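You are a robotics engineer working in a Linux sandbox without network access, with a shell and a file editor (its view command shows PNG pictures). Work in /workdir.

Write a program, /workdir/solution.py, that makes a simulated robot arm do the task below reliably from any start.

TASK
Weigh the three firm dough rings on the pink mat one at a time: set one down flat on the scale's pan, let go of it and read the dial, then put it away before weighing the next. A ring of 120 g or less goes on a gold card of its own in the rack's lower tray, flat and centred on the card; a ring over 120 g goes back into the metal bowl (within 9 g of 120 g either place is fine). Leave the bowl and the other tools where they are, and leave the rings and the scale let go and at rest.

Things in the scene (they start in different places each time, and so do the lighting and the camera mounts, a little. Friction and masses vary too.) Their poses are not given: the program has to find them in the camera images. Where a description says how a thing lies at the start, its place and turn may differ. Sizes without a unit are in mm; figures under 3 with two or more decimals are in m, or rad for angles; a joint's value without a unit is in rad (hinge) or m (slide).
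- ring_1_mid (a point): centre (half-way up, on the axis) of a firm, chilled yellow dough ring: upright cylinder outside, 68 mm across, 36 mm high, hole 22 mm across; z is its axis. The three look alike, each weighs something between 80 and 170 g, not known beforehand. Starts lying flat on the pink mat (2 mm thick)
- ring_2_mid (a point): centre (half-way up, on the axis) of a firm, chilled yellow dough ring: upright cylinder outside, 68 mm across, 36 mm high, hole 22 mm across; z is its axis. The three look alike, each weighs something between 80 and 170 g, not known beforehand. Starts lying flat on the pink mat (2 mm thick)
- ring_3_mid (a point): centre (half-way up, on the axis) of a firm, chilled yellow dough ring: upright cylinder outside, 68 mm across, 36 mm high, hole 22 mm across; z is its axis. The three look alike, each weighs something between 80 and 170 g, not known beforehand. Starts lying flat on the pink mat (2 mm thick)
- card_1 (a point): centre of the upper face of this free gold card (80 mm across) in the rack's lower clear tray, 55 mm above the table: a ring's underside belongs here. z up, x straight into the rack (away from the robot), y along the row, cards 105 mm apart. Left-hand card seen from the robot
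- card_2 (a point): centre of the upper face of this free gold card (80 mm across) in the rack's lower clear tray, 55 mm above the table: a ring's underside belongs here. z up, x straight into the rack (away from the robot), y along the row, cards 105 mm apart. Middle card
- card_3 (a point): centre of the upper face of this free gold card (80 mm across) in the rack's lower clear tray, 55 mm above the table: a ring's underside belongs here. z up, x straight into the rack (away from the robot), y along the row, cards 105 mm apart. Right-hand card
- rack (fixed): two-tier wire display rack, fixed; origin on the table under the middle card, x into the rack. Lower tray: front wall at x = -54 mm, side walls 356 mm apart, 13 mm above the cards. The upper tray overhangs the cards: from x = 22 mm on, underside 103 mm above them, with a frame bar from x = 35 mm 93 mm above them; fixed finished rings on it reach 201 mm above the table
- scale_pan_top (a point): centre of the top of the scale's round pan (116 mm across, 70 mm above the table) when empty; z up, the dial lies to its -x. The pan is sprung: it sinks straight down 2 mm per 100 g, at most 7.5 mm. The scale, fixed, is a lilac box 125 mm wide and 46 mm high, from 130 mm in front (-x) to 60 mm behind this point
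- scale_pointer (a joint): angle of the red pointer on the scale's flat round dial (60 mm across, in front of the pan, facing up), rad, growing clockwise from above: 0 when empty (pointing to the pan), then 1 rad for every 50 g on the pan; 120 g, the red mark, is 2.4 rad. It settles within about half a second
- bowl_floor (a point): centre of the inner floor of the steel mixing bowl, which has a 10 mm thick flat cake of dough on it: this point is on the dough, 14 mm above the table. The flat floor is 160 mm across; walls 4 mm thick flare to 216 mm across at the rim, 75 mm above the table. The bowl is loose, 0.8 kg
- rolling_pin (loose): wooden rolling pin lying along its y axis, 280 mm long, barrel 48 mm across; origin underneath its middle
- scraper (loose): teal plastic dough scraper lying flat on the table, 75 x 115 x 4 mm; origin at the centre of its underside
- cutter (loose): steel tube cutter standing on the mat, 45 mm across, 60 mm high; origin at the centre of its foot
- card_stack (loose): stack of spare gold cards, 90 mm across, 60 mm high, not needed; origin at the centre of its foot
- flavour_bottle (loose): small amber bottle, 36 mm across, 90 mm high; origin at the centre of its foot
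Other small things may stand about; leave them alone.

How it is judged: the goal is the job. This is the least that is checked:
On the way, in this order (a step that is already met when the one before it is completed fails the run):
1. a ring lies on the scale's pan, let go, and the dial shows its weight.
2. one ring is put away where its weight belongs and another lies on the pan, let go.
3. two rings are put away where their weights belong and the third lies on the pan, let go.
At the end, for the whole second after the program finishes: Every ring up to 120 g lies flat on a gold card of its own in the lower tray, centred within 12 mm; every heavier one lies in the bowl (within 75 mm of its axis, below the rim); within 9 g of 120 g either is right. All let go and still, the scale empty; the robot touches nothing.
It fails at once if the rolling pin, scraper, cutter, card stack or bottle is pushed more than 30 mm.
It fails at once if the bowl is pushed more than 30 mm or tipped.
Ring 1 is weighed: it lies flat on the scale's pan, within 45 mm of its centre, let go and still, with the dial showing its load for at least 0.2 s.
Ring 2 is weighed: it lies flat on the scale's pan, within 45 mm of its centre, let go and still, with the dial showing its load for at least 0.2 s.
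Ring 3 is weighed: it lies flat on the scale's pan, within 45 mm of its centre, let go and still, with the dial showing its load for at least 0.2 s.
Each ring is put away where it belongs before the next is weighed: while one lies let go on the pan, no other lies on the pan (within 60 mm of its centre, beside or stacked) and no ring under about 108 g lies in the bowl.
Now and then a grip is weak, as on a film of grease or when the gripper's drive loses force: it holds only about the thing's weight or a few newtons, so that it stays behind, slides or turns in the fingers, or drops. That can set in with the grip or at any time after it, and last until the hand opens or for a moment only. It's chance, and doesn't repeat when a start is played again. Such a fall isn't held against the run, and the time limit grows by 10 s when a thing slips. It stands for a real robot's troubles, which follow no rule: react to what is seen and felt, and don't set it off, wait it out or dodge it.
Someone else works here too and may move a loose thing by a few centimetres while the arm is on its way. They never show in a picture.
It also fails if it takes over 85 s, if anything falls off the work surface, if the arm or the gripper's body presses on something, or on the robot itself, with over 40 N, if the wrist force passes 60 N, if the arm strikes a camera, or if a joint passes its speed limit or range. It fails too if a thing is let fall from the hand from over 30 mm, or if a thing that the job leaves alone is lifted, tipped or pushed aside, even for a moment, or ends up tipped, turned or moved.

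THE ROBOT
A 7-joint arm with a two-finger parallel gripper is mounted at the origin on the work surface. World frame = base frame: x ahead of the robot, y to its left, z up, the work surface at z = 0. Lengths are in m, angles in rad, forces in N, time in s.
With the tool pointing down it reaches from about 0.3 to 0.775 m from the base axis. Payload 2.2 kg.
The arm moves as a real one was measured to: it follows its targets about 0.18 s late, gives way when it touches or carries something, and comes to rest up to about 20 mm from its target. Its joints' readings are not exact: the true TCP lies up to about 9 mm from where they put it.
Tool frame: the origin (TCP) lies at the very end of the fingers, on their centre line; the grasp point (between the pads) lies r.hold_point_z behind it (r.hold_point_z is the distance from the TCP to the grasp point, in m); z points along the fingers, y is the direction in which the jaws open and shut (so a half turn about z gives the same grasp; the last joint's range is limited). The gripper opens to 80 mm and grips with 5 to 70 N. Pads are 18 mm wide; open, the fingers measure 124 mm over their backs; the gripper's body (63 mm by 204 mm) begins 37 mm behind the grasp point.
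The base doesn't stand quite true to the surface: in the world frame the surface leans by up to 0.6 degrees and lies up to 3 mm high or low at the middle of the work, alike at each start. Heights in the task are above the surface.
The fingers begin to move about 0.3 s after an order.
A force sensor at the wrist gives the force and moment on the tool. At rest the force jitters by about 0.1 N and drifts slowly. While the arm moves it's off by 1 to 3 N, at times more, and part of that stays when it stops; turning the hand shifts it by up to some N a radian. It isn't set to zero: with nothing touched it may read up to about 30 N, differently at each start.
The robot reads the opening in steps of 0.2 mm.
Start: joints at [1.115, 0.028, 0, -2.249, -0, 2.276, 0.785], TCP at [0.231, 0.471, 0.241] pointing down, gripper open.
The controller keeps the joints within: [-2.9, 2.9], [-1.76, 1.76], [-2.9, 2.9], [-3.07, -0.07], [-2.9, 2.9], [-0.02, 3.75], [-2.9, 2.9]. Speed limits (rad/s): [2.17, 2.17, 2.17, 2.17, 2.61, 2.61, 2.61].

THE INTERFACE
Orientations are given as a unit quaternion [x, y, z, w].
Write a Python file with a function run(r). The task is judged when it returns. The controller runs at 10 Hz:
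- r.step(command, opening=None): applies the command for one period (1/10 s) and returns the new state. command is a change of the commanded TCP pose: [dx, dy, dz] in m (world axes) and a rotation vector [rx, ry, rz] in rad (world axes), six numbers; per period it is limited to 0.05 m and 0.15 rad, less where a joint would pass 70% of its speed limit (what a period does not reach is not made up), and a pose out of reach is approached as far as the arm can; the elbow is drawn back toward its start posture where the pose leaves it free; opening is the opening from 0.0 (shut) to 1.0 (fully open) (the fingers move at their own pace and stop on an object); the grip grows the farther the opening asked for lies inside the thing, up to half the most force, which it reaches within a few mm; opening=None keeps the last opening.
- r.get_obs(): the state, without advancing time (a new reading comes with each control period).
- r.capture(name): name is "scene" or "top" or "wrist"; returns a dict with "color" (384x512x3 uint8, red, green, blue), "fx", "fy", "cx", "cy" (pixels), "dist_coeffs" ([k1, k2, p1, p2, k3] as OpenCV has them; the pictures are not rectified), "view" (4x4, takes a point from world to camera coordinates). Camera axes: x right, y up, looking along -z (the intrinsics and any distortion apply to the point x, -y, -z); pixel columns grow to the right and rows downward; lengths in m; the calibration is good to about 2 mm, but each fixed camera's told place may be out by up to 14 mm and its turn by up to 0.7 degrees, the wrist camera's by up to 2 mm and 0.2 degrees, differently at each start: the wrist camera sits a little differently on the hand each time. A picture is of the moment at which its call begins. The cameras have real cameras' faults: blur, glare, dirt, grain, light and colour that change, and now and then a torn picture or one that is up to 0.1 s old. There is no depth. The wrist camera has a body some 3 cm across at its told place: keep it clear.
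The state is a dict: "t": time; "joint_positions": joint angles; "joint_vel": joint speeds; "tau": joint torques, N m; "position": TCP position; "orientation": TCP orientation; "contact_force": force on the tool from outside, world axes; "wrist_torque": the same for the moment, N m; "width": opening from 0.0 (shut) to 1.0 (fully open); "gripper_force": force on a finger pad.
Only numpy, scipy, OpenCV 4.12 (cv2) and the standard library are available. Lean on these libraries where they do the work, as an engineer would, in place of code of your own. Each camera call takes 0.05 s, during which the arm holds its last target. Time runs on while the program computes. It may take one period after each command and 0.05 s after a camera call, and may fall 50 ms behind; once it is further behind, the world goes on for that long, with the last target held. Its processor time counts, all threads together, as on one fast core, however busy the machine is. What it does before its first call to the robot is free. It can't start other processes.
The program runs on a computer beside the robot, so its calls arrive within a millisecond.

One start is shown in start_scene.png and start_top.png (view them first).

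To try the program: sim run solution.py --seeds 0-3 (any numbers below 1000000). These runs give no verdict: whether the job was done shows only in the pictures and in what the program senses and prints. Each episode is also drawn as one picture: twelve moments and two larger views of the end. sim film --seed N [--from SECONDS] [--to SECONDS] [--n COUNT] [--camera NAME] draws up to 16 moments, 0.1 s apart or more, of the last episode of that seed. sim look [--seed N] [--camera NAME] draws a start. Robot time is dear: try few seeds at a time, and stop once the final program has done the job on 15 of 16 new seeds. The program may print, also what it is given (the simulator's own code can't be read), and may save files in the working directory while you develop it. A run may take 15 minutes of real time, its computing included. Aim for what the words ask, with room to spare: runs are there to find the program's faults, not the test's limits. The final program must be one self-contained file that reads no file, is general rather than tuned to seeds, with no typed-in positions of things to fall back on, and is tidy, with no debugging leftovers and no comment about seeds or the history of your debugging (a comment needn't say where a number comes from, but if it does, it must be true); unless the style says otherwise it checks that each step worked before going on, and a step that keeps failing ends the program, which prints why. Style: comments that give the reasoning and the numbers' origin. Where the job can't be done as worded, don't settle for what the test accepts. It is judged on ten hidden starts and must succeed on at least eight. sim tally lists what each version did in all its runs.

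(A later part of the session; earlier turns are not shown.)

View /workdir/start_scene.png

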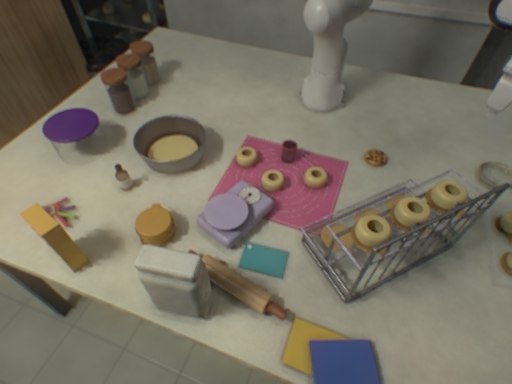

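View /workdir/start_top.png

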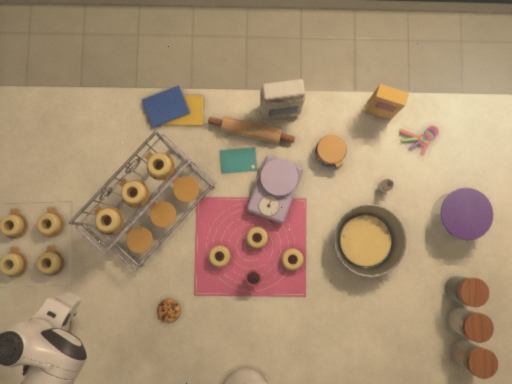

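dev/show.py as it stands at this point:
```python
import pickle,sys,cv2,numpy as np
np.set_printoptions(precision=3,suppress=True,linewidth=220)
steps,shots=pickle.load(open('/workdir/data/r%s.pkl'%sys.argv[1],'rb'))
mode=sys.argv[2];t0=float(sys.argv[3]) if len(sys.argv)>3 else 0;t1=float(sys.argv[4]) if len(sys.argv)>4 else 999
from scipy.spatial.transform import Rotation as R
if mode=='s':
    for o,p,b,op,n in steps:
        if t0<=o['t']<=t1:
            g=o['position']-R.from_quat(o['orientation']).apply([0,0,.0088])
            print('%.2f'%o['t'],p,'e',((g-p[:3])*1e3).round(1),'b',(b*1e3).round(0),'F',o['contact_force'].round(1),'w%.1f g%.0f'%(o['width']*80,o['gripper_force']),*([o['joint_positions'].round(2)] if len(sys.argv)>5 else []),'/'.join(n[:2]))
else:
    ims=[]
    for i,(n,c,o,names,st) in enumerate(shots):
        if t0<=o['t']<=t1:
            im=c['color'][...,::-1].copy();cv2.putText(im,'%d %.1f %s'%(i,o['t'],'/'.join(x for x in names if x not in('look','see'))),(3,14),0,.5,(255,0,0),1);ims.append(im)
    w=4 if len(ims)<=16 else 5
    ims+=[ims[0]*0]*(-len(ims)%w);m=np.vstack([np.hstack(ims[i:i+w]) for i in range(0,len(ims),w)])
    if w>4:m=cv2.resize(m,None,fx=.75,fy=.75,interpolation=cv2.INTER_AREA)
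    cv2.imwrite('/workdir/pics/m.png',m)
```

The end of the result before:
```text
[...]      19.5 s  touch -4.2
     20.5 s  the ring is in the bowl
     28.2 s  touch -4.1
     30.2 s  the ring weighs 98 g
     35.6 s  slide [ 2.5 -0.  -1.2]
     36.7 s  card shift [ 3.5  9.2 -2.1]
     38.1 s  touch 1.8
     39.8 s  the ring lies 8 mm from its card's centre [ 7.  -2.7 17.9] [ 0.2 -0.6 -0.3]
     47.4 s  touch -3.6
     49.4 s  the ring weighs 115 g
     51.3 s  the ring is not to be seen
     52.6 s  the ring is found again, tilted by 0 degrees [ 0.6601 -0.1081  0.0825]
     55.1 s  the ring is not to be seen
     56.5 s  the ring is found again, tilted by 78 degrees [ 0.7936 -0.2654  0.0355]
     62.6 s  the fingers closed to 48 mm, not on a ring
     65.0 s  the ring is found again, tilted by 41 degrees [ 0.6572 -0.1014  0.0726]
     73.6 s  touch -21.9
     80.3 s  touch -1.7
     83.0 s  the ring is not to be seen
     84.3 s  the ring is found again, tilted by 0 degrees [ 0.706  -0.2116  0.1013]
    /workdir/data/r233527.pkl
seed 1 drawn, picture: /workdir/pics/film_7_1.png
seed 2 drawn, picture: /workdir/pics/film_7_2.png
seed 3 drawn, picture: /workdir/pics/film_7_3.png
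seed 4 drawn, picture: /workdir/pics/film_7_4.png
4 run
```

```bash
cd /workdir; python3 dev/show.py 233474 i 28 70; cp pics/m.png pics/m2.png; python3 dev/show.py 233527 i 34 85;  python3 dev/show.py 233474 s 8 9.5;python3 dev/show.py 233474 s 31 32.2; python3 dev/show.py 233474 s 62.3 64
```

View /workdir/pics/m2.png

View /workdir/pics/m.png

```text
8.01 [0.565 0.006 0.031 0.054 0.   ] e [-2.3  0.3  2.3] b [ 7. -2. -2.] F [-1.  -0.6 -6.8] w80.0 g0 grip/grasp
8.11 [0.565 0.006 0.031 0.054 0.   ] e [-2.5  0.3 -1.6] b [ 8. -2. -2.] F [-0.6 -0.6 -6.6] w80.0 g0 grip/grasp
8.21 [0.565 0.006 0.031 0.054 0.   ] e [-1.8  0.4 -2.6] b [ 8. -2. -1.] F [-1.3 -0.5 -7.4] w80.0 g0 grip/grasp
8.31 [0.565 0.006 0.031 0.054 0.   ] e [-0.4  0.5 -1.9] b [ 8. -3. -1.] F [-1.1 -0.2 -7.6] w73.9 g0 grip/grasp
8.41 [0.565 0.006 0.031 0.054 0.   ] e [ 0.6  0.6 -1.2] b [ 8. -3. -1.] F [-0.6 -0.5 -8.1] w66.9 g35 grip/grasp
8.51 [0.565 0.006 0.031 0.054 0.   ] e [ 0.6  0.5 -1.3] b [ 8. -3. -1.] F [-0.8 -0.8 -8.5] w66.7 g35 grip/grasp
8.61 [0.565 0.006 0.039 0.054 0.   ] e [ 0.8  0.4 -9.3] b [ 8. -3. -1.] F [-0.9 -0.7 -7.8] w65.8 g7 move/put_on_pan
8.71 [0.565 0.006 0.055 0.054 0.   ] e [  1.7   0.3 -24.7] b [ 8. -3. -0.] F [-1.3 -0.7 -8.5] w65.8 g4 move/put_on_pan
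8.81 [0.565 0.006 0.079 0.054 0.   ] e [  4.3   0.3 -44.7] b [ 8. -3. -0.] F [-0.9 -1.2 -8.3] w65.8 g4 move/put_on_pan
8.91 [ 0.569 -0.001  0.104  0.04   0.   ] e [  3.3   6.9 -57.7] b [ 7. -3.  1.] F [-2.  -0.8 -8.7] w65.6 g4 move/put_on_pan
9.01 [ 0.576 -0.014  0.12   0.012  0.   ] e [ -0.7  19.1 -52.9] b [ 7. -3.  3.] F [-2.9  0.5 -7.7] w51.8 g0 move/put_on_pan
9.11 [ 0.576 -0.014  0.12   0.012  0.   ] e [  4.   13.7 -26.1] b [ 5. -3.  5.] F [-1.1 -0.9 -6.6] w48.5 g0 wait/release
9.21 [ 0.576 -0.014  0.12   0.012  0.   ] e [ 7.1  5.4 -4.3] b [ 5. -3.  5.] F [ 0.5 -1.1 -7. ] w48.1 g0 wait/release
9.31 [ 0.576 -0.014  0.12   0.012  0.   ] e [7.7 0.2 5.7] b [ 5. -3.  5.] F [-0.8 -1.3 -5.5] w47.9 g0 wait/release
9.41 [ 0.576 -0.014  0.12   0.012  0.   ] e [ 7.5 -1.   6.4] b [ 5. -3.  5.] F [-1.2 -0.3 -6.8] w54.1 g0 wait/release
31.01 [0.44  0.092 0.032 0.226 0.   ] e [-1.1 -0.1 -1.9] b [ 8.  1. -4.] F [-1.4 -1.1 -7.2] w80.0 g0 grip/grasp
31.11 [0.44  0.092 0.032 0.226 0.   ] e [-0.1 -0.1 -3.1] b [ 8.  1. -3.] F [-1.2 -1.  -7.4] w80.0 g0 grip/grasp
31.21 [0.44  0.092 0.032 0.226 0.   ] e [ 1.  -0.1 -2.8] b [ 8.  1. -2.] F [-1.1 -0.9 -7.1] w73.9 g0 grip/grasp
31.31 [0.44  0.092 0.032 0.226 0.   ] e [ 1.6  0.1 -2.5] b [ 8.  1. -2.] F [-0.9 -0.6 -8. ] w66.0 g35 grip/grasp
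31.41 [0.44  0.092 0.032 0.226 0.   ] e [ 1.6  0.1 -2.5] b [ 8.  1. -2.] F [-1.5 -0.5 -6.4] w66.0 g35 grip/grasp
31.51 [0.44  0.092 0.04  0.226 0.   ] e [  1.7   0.2 -10.5] b [ 8.  1. -2.] F [-1.  -0.4 -7.1] w65.6 g15 move/put_on_pan
31.61 [0.44  0.092 0.056 0.226 0.   ] e [  2.2   0.4 -26.2] b [ 8.  1. -2.] F [-1.4 -0.6 -8.5] w65.8 g6 move/put_on_pan
31.71 [0.44  0.092 0.08  0.226 0.   ] e [  4.2   0.5 -46.8] b [ 8.  1. -2.] F [-1.5 -0.2 -8.9] w65.8 g6 move/put_on_pan
31.81 [0.445 0.086 0.104 0.213 0.   ] e [  1.9   6.3 -59.6] b [ 7.  1. -0.] F [-1.  -1.7 -8.9] w65.6 g6 move/put_on_pan
31.91 [0.455 0.074 0.12  0.187 0.   ] e [ -3.9  17.5 -54.7] b [6. 1. 2.] F [-1.6 -0.1 -8. ] w52.4 g0 move/put_on_pan
32.01 [0.455 0.074 0.12  0.187 0.   ] e [  2.1  13.7 -28.3] b [5. 1. 4.] F [-0.8  0.8 -6.3] w48.5 g0 wait/release
32.11 [0.455 0.074 0.12  0.187 0.   ] e [ 6.7  7.9 -6.5] b [5. 1. 4.] F [-0.7 -1.9 -6.4] w48.1 g0 wait/release
62.36 [0.54  0.161 0.297 0.216 0.   ] e [-42.2  -3.   22. ] b [-1. -1.  2.] F [-2.2 -0.6 -6.8] w80.0 g0 move/pick_upright
62.46 [0.568 0.161 0.282 0.154 0.   ] e [-59.4  -3.9  30.2] b [ 0. -1.  1.] F [-2.3 -0.6 -6.9] w80.0 g0 move/pick_upright
62.56 [0.596 0.162 0.267 0.091 0.   ] e [-68.2  -4.4  35.6] b [ 2. -1.  0.] F [-4.6 -0.5 -5.7] w80.0 g0 move/pick_upright
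62.66 [0.624 0.163 0.252 0.029 0.   ] e [-70.2  -4.4  37.6] b [ 4. -0. -1.] F [-2.7  0.2 -8.4] w80.0 g0 move/pick_upright
62.76 [ 0.653  0.163  0.237 -0.034  0.   ] e [-68.6  -4.4  36.5] b [ 7. -0. -2.] F [-0.8 -0.  -6.4] w80.0 g0 move/pick_upright
62.86 [ 0.681  0.164  0.222 -0.097  0.   ] e [-65.   -4.2  33.6] b [ 9.  0. -3.] F [-0.1  0.  -7.8] w80.0 g0 move/pick_upright
62.96 [ 0.709  0.165  0.207 -0.159  0.   ] e [-60.8  -3.7  30. ] b [10.  1. -4.] F [-0.9  2.5 -7.2] w80.0 g0 move/pick_upright
63.06 [ 0.738  0.165  0.192 -0.222  0.   ] e [-59.   -3.1  27. ] b [11.  1. -4.] F [ 1.2  0.7 -6.5] w80.0 g0 move/pick_upright
63.16 [ 0.759  0.166  0.181 -0.27   0.   ] e [-55.   -2.3  21.8] b [12.  1. -4.] F [ 0.3 -1.1 -6.9] w80.0 g0 move/pick_upright
```

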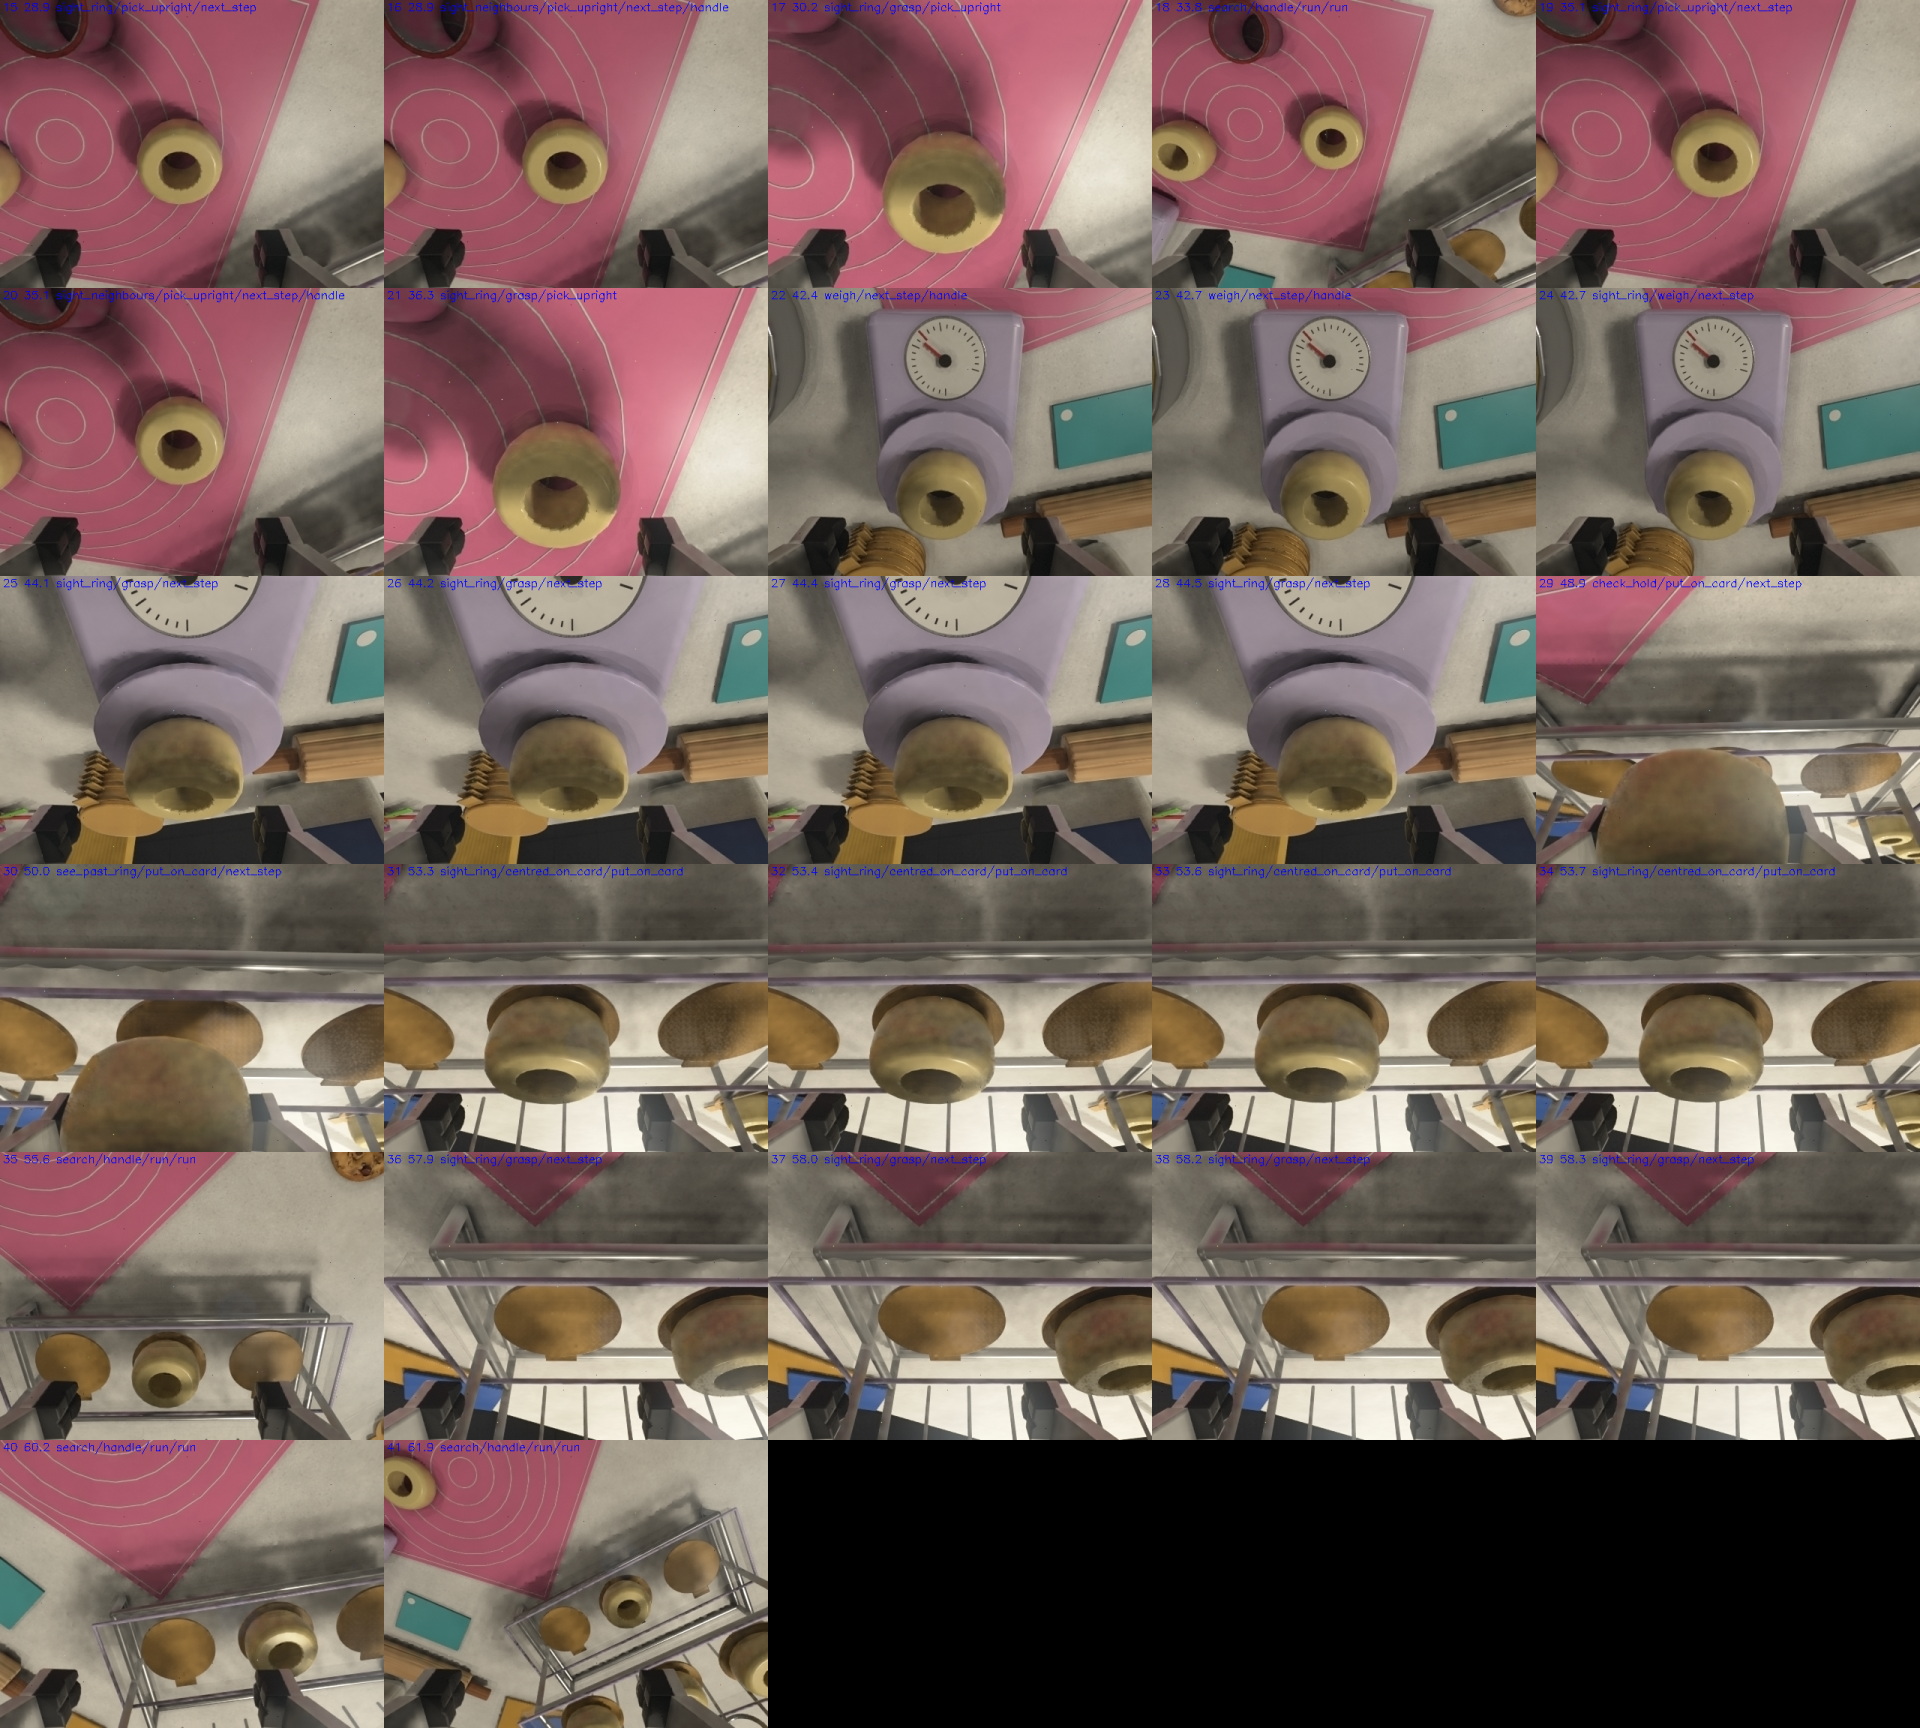

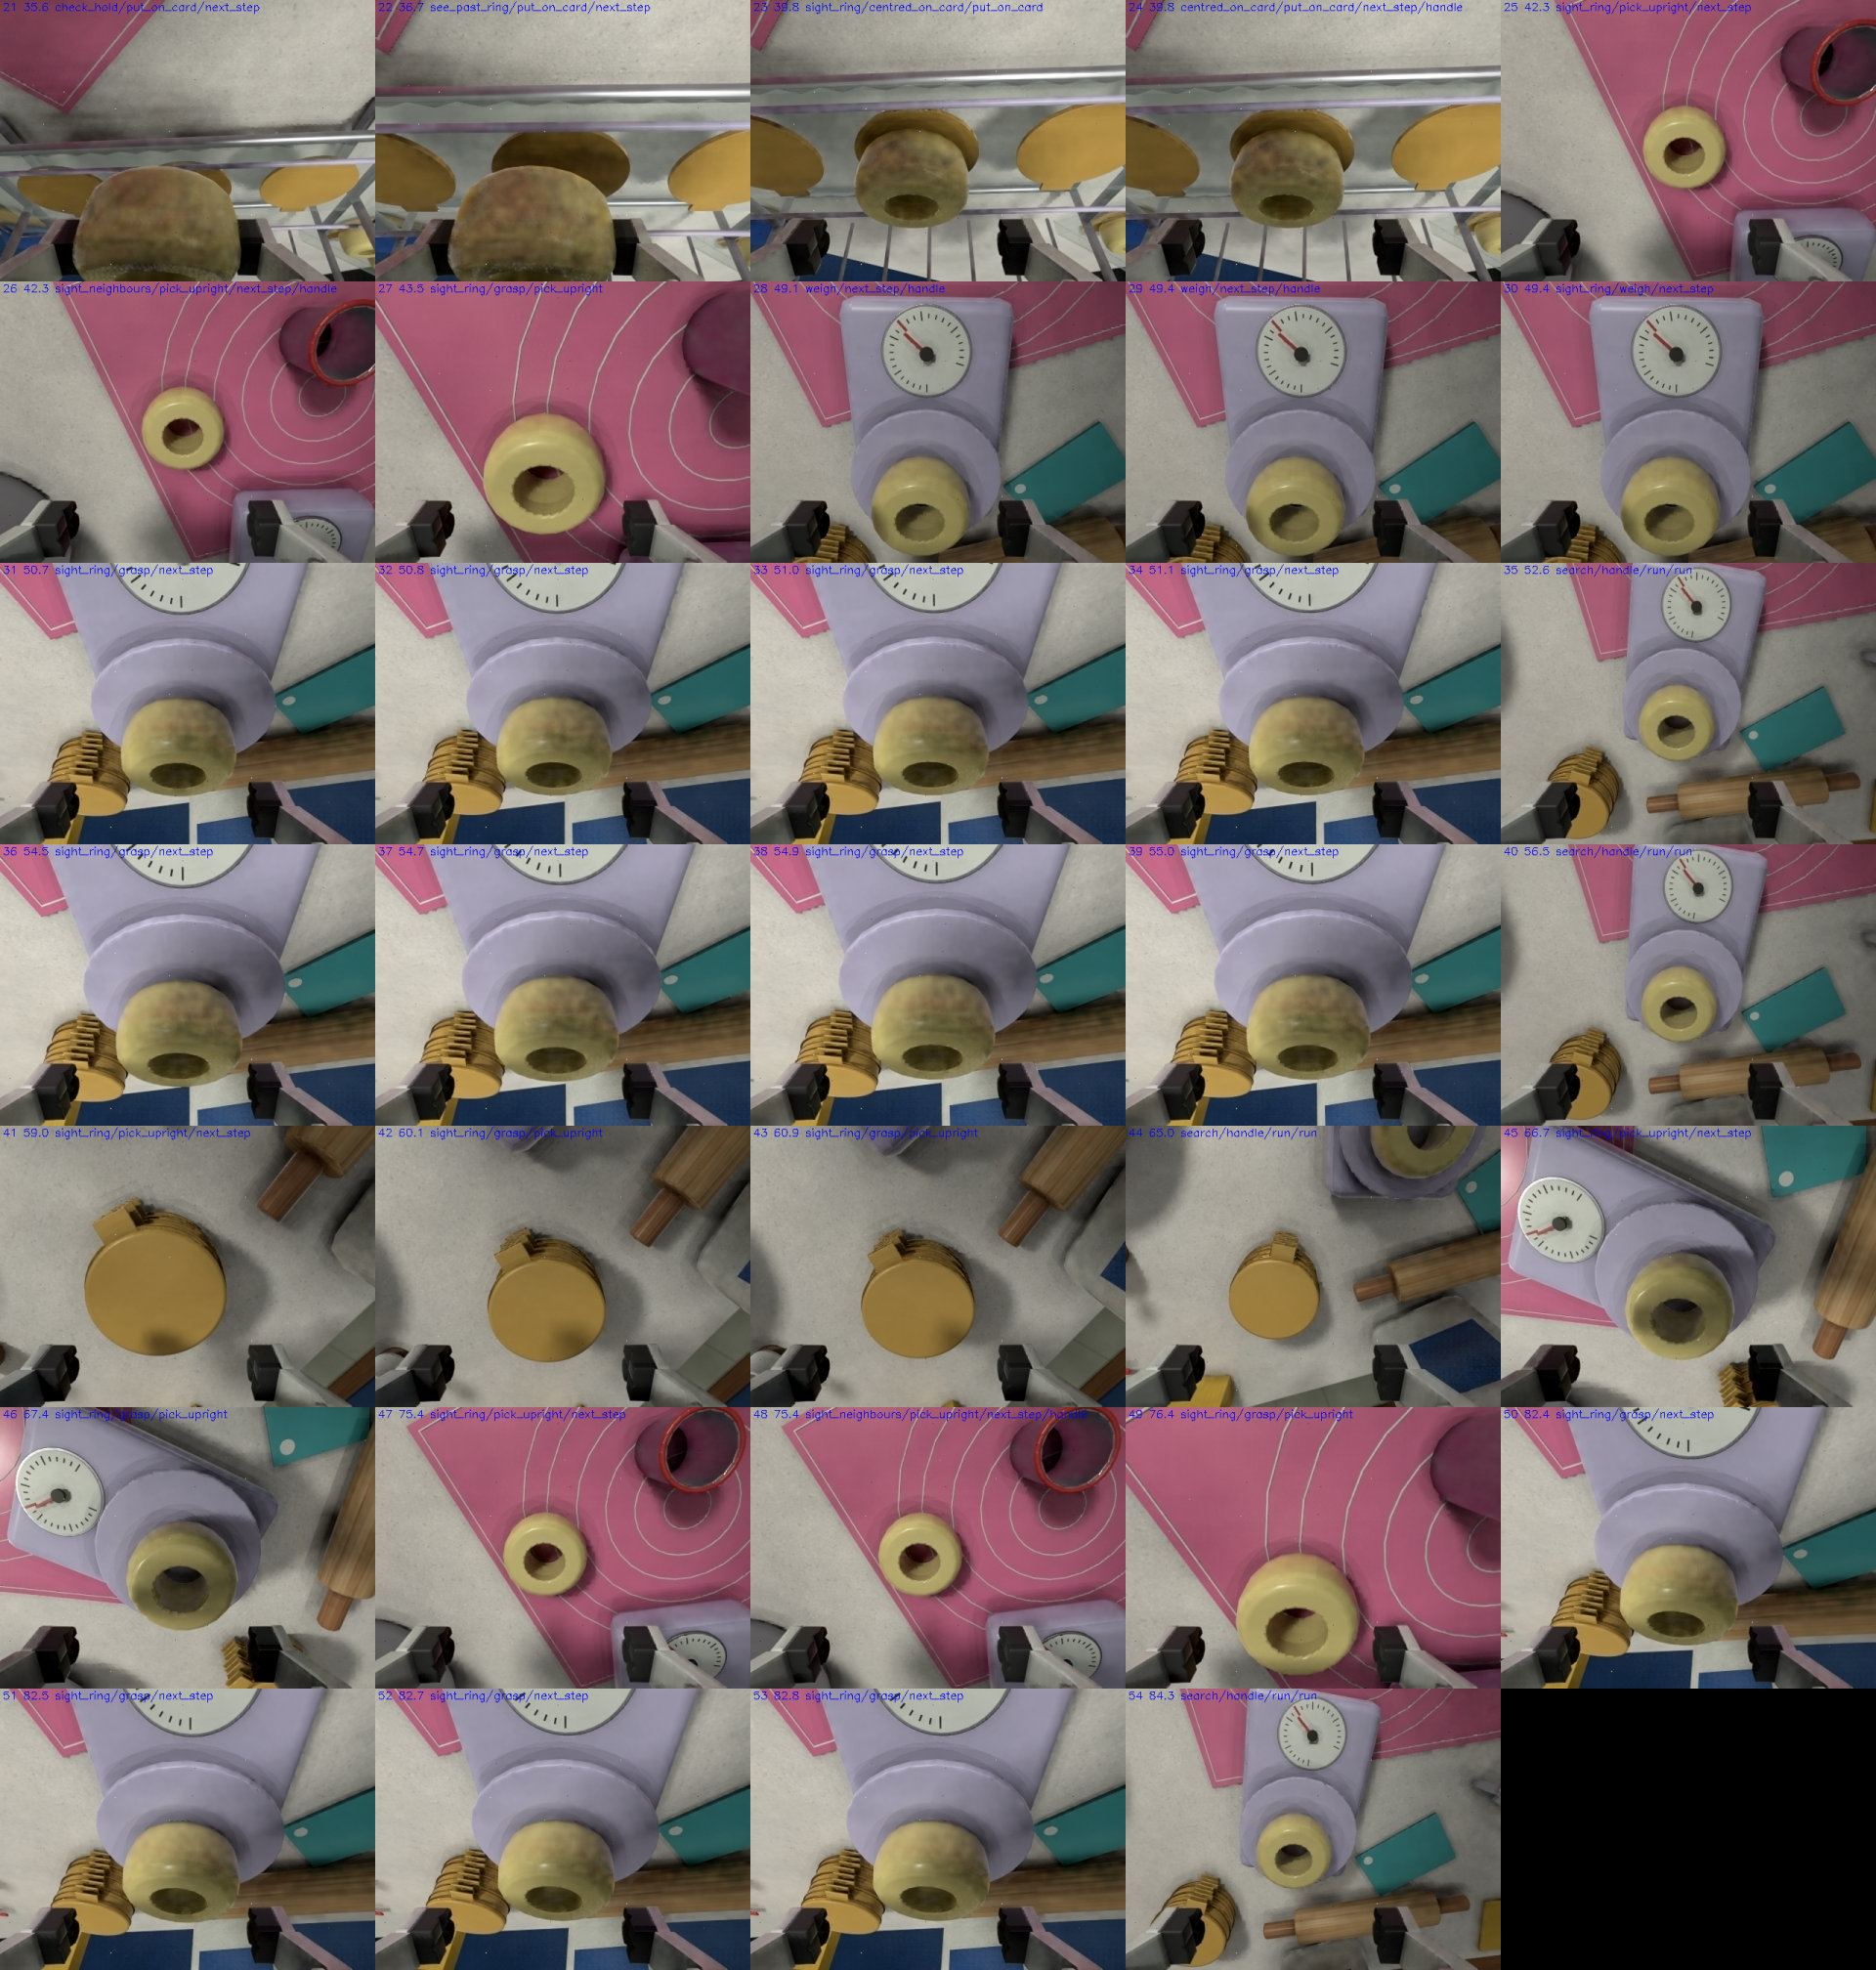

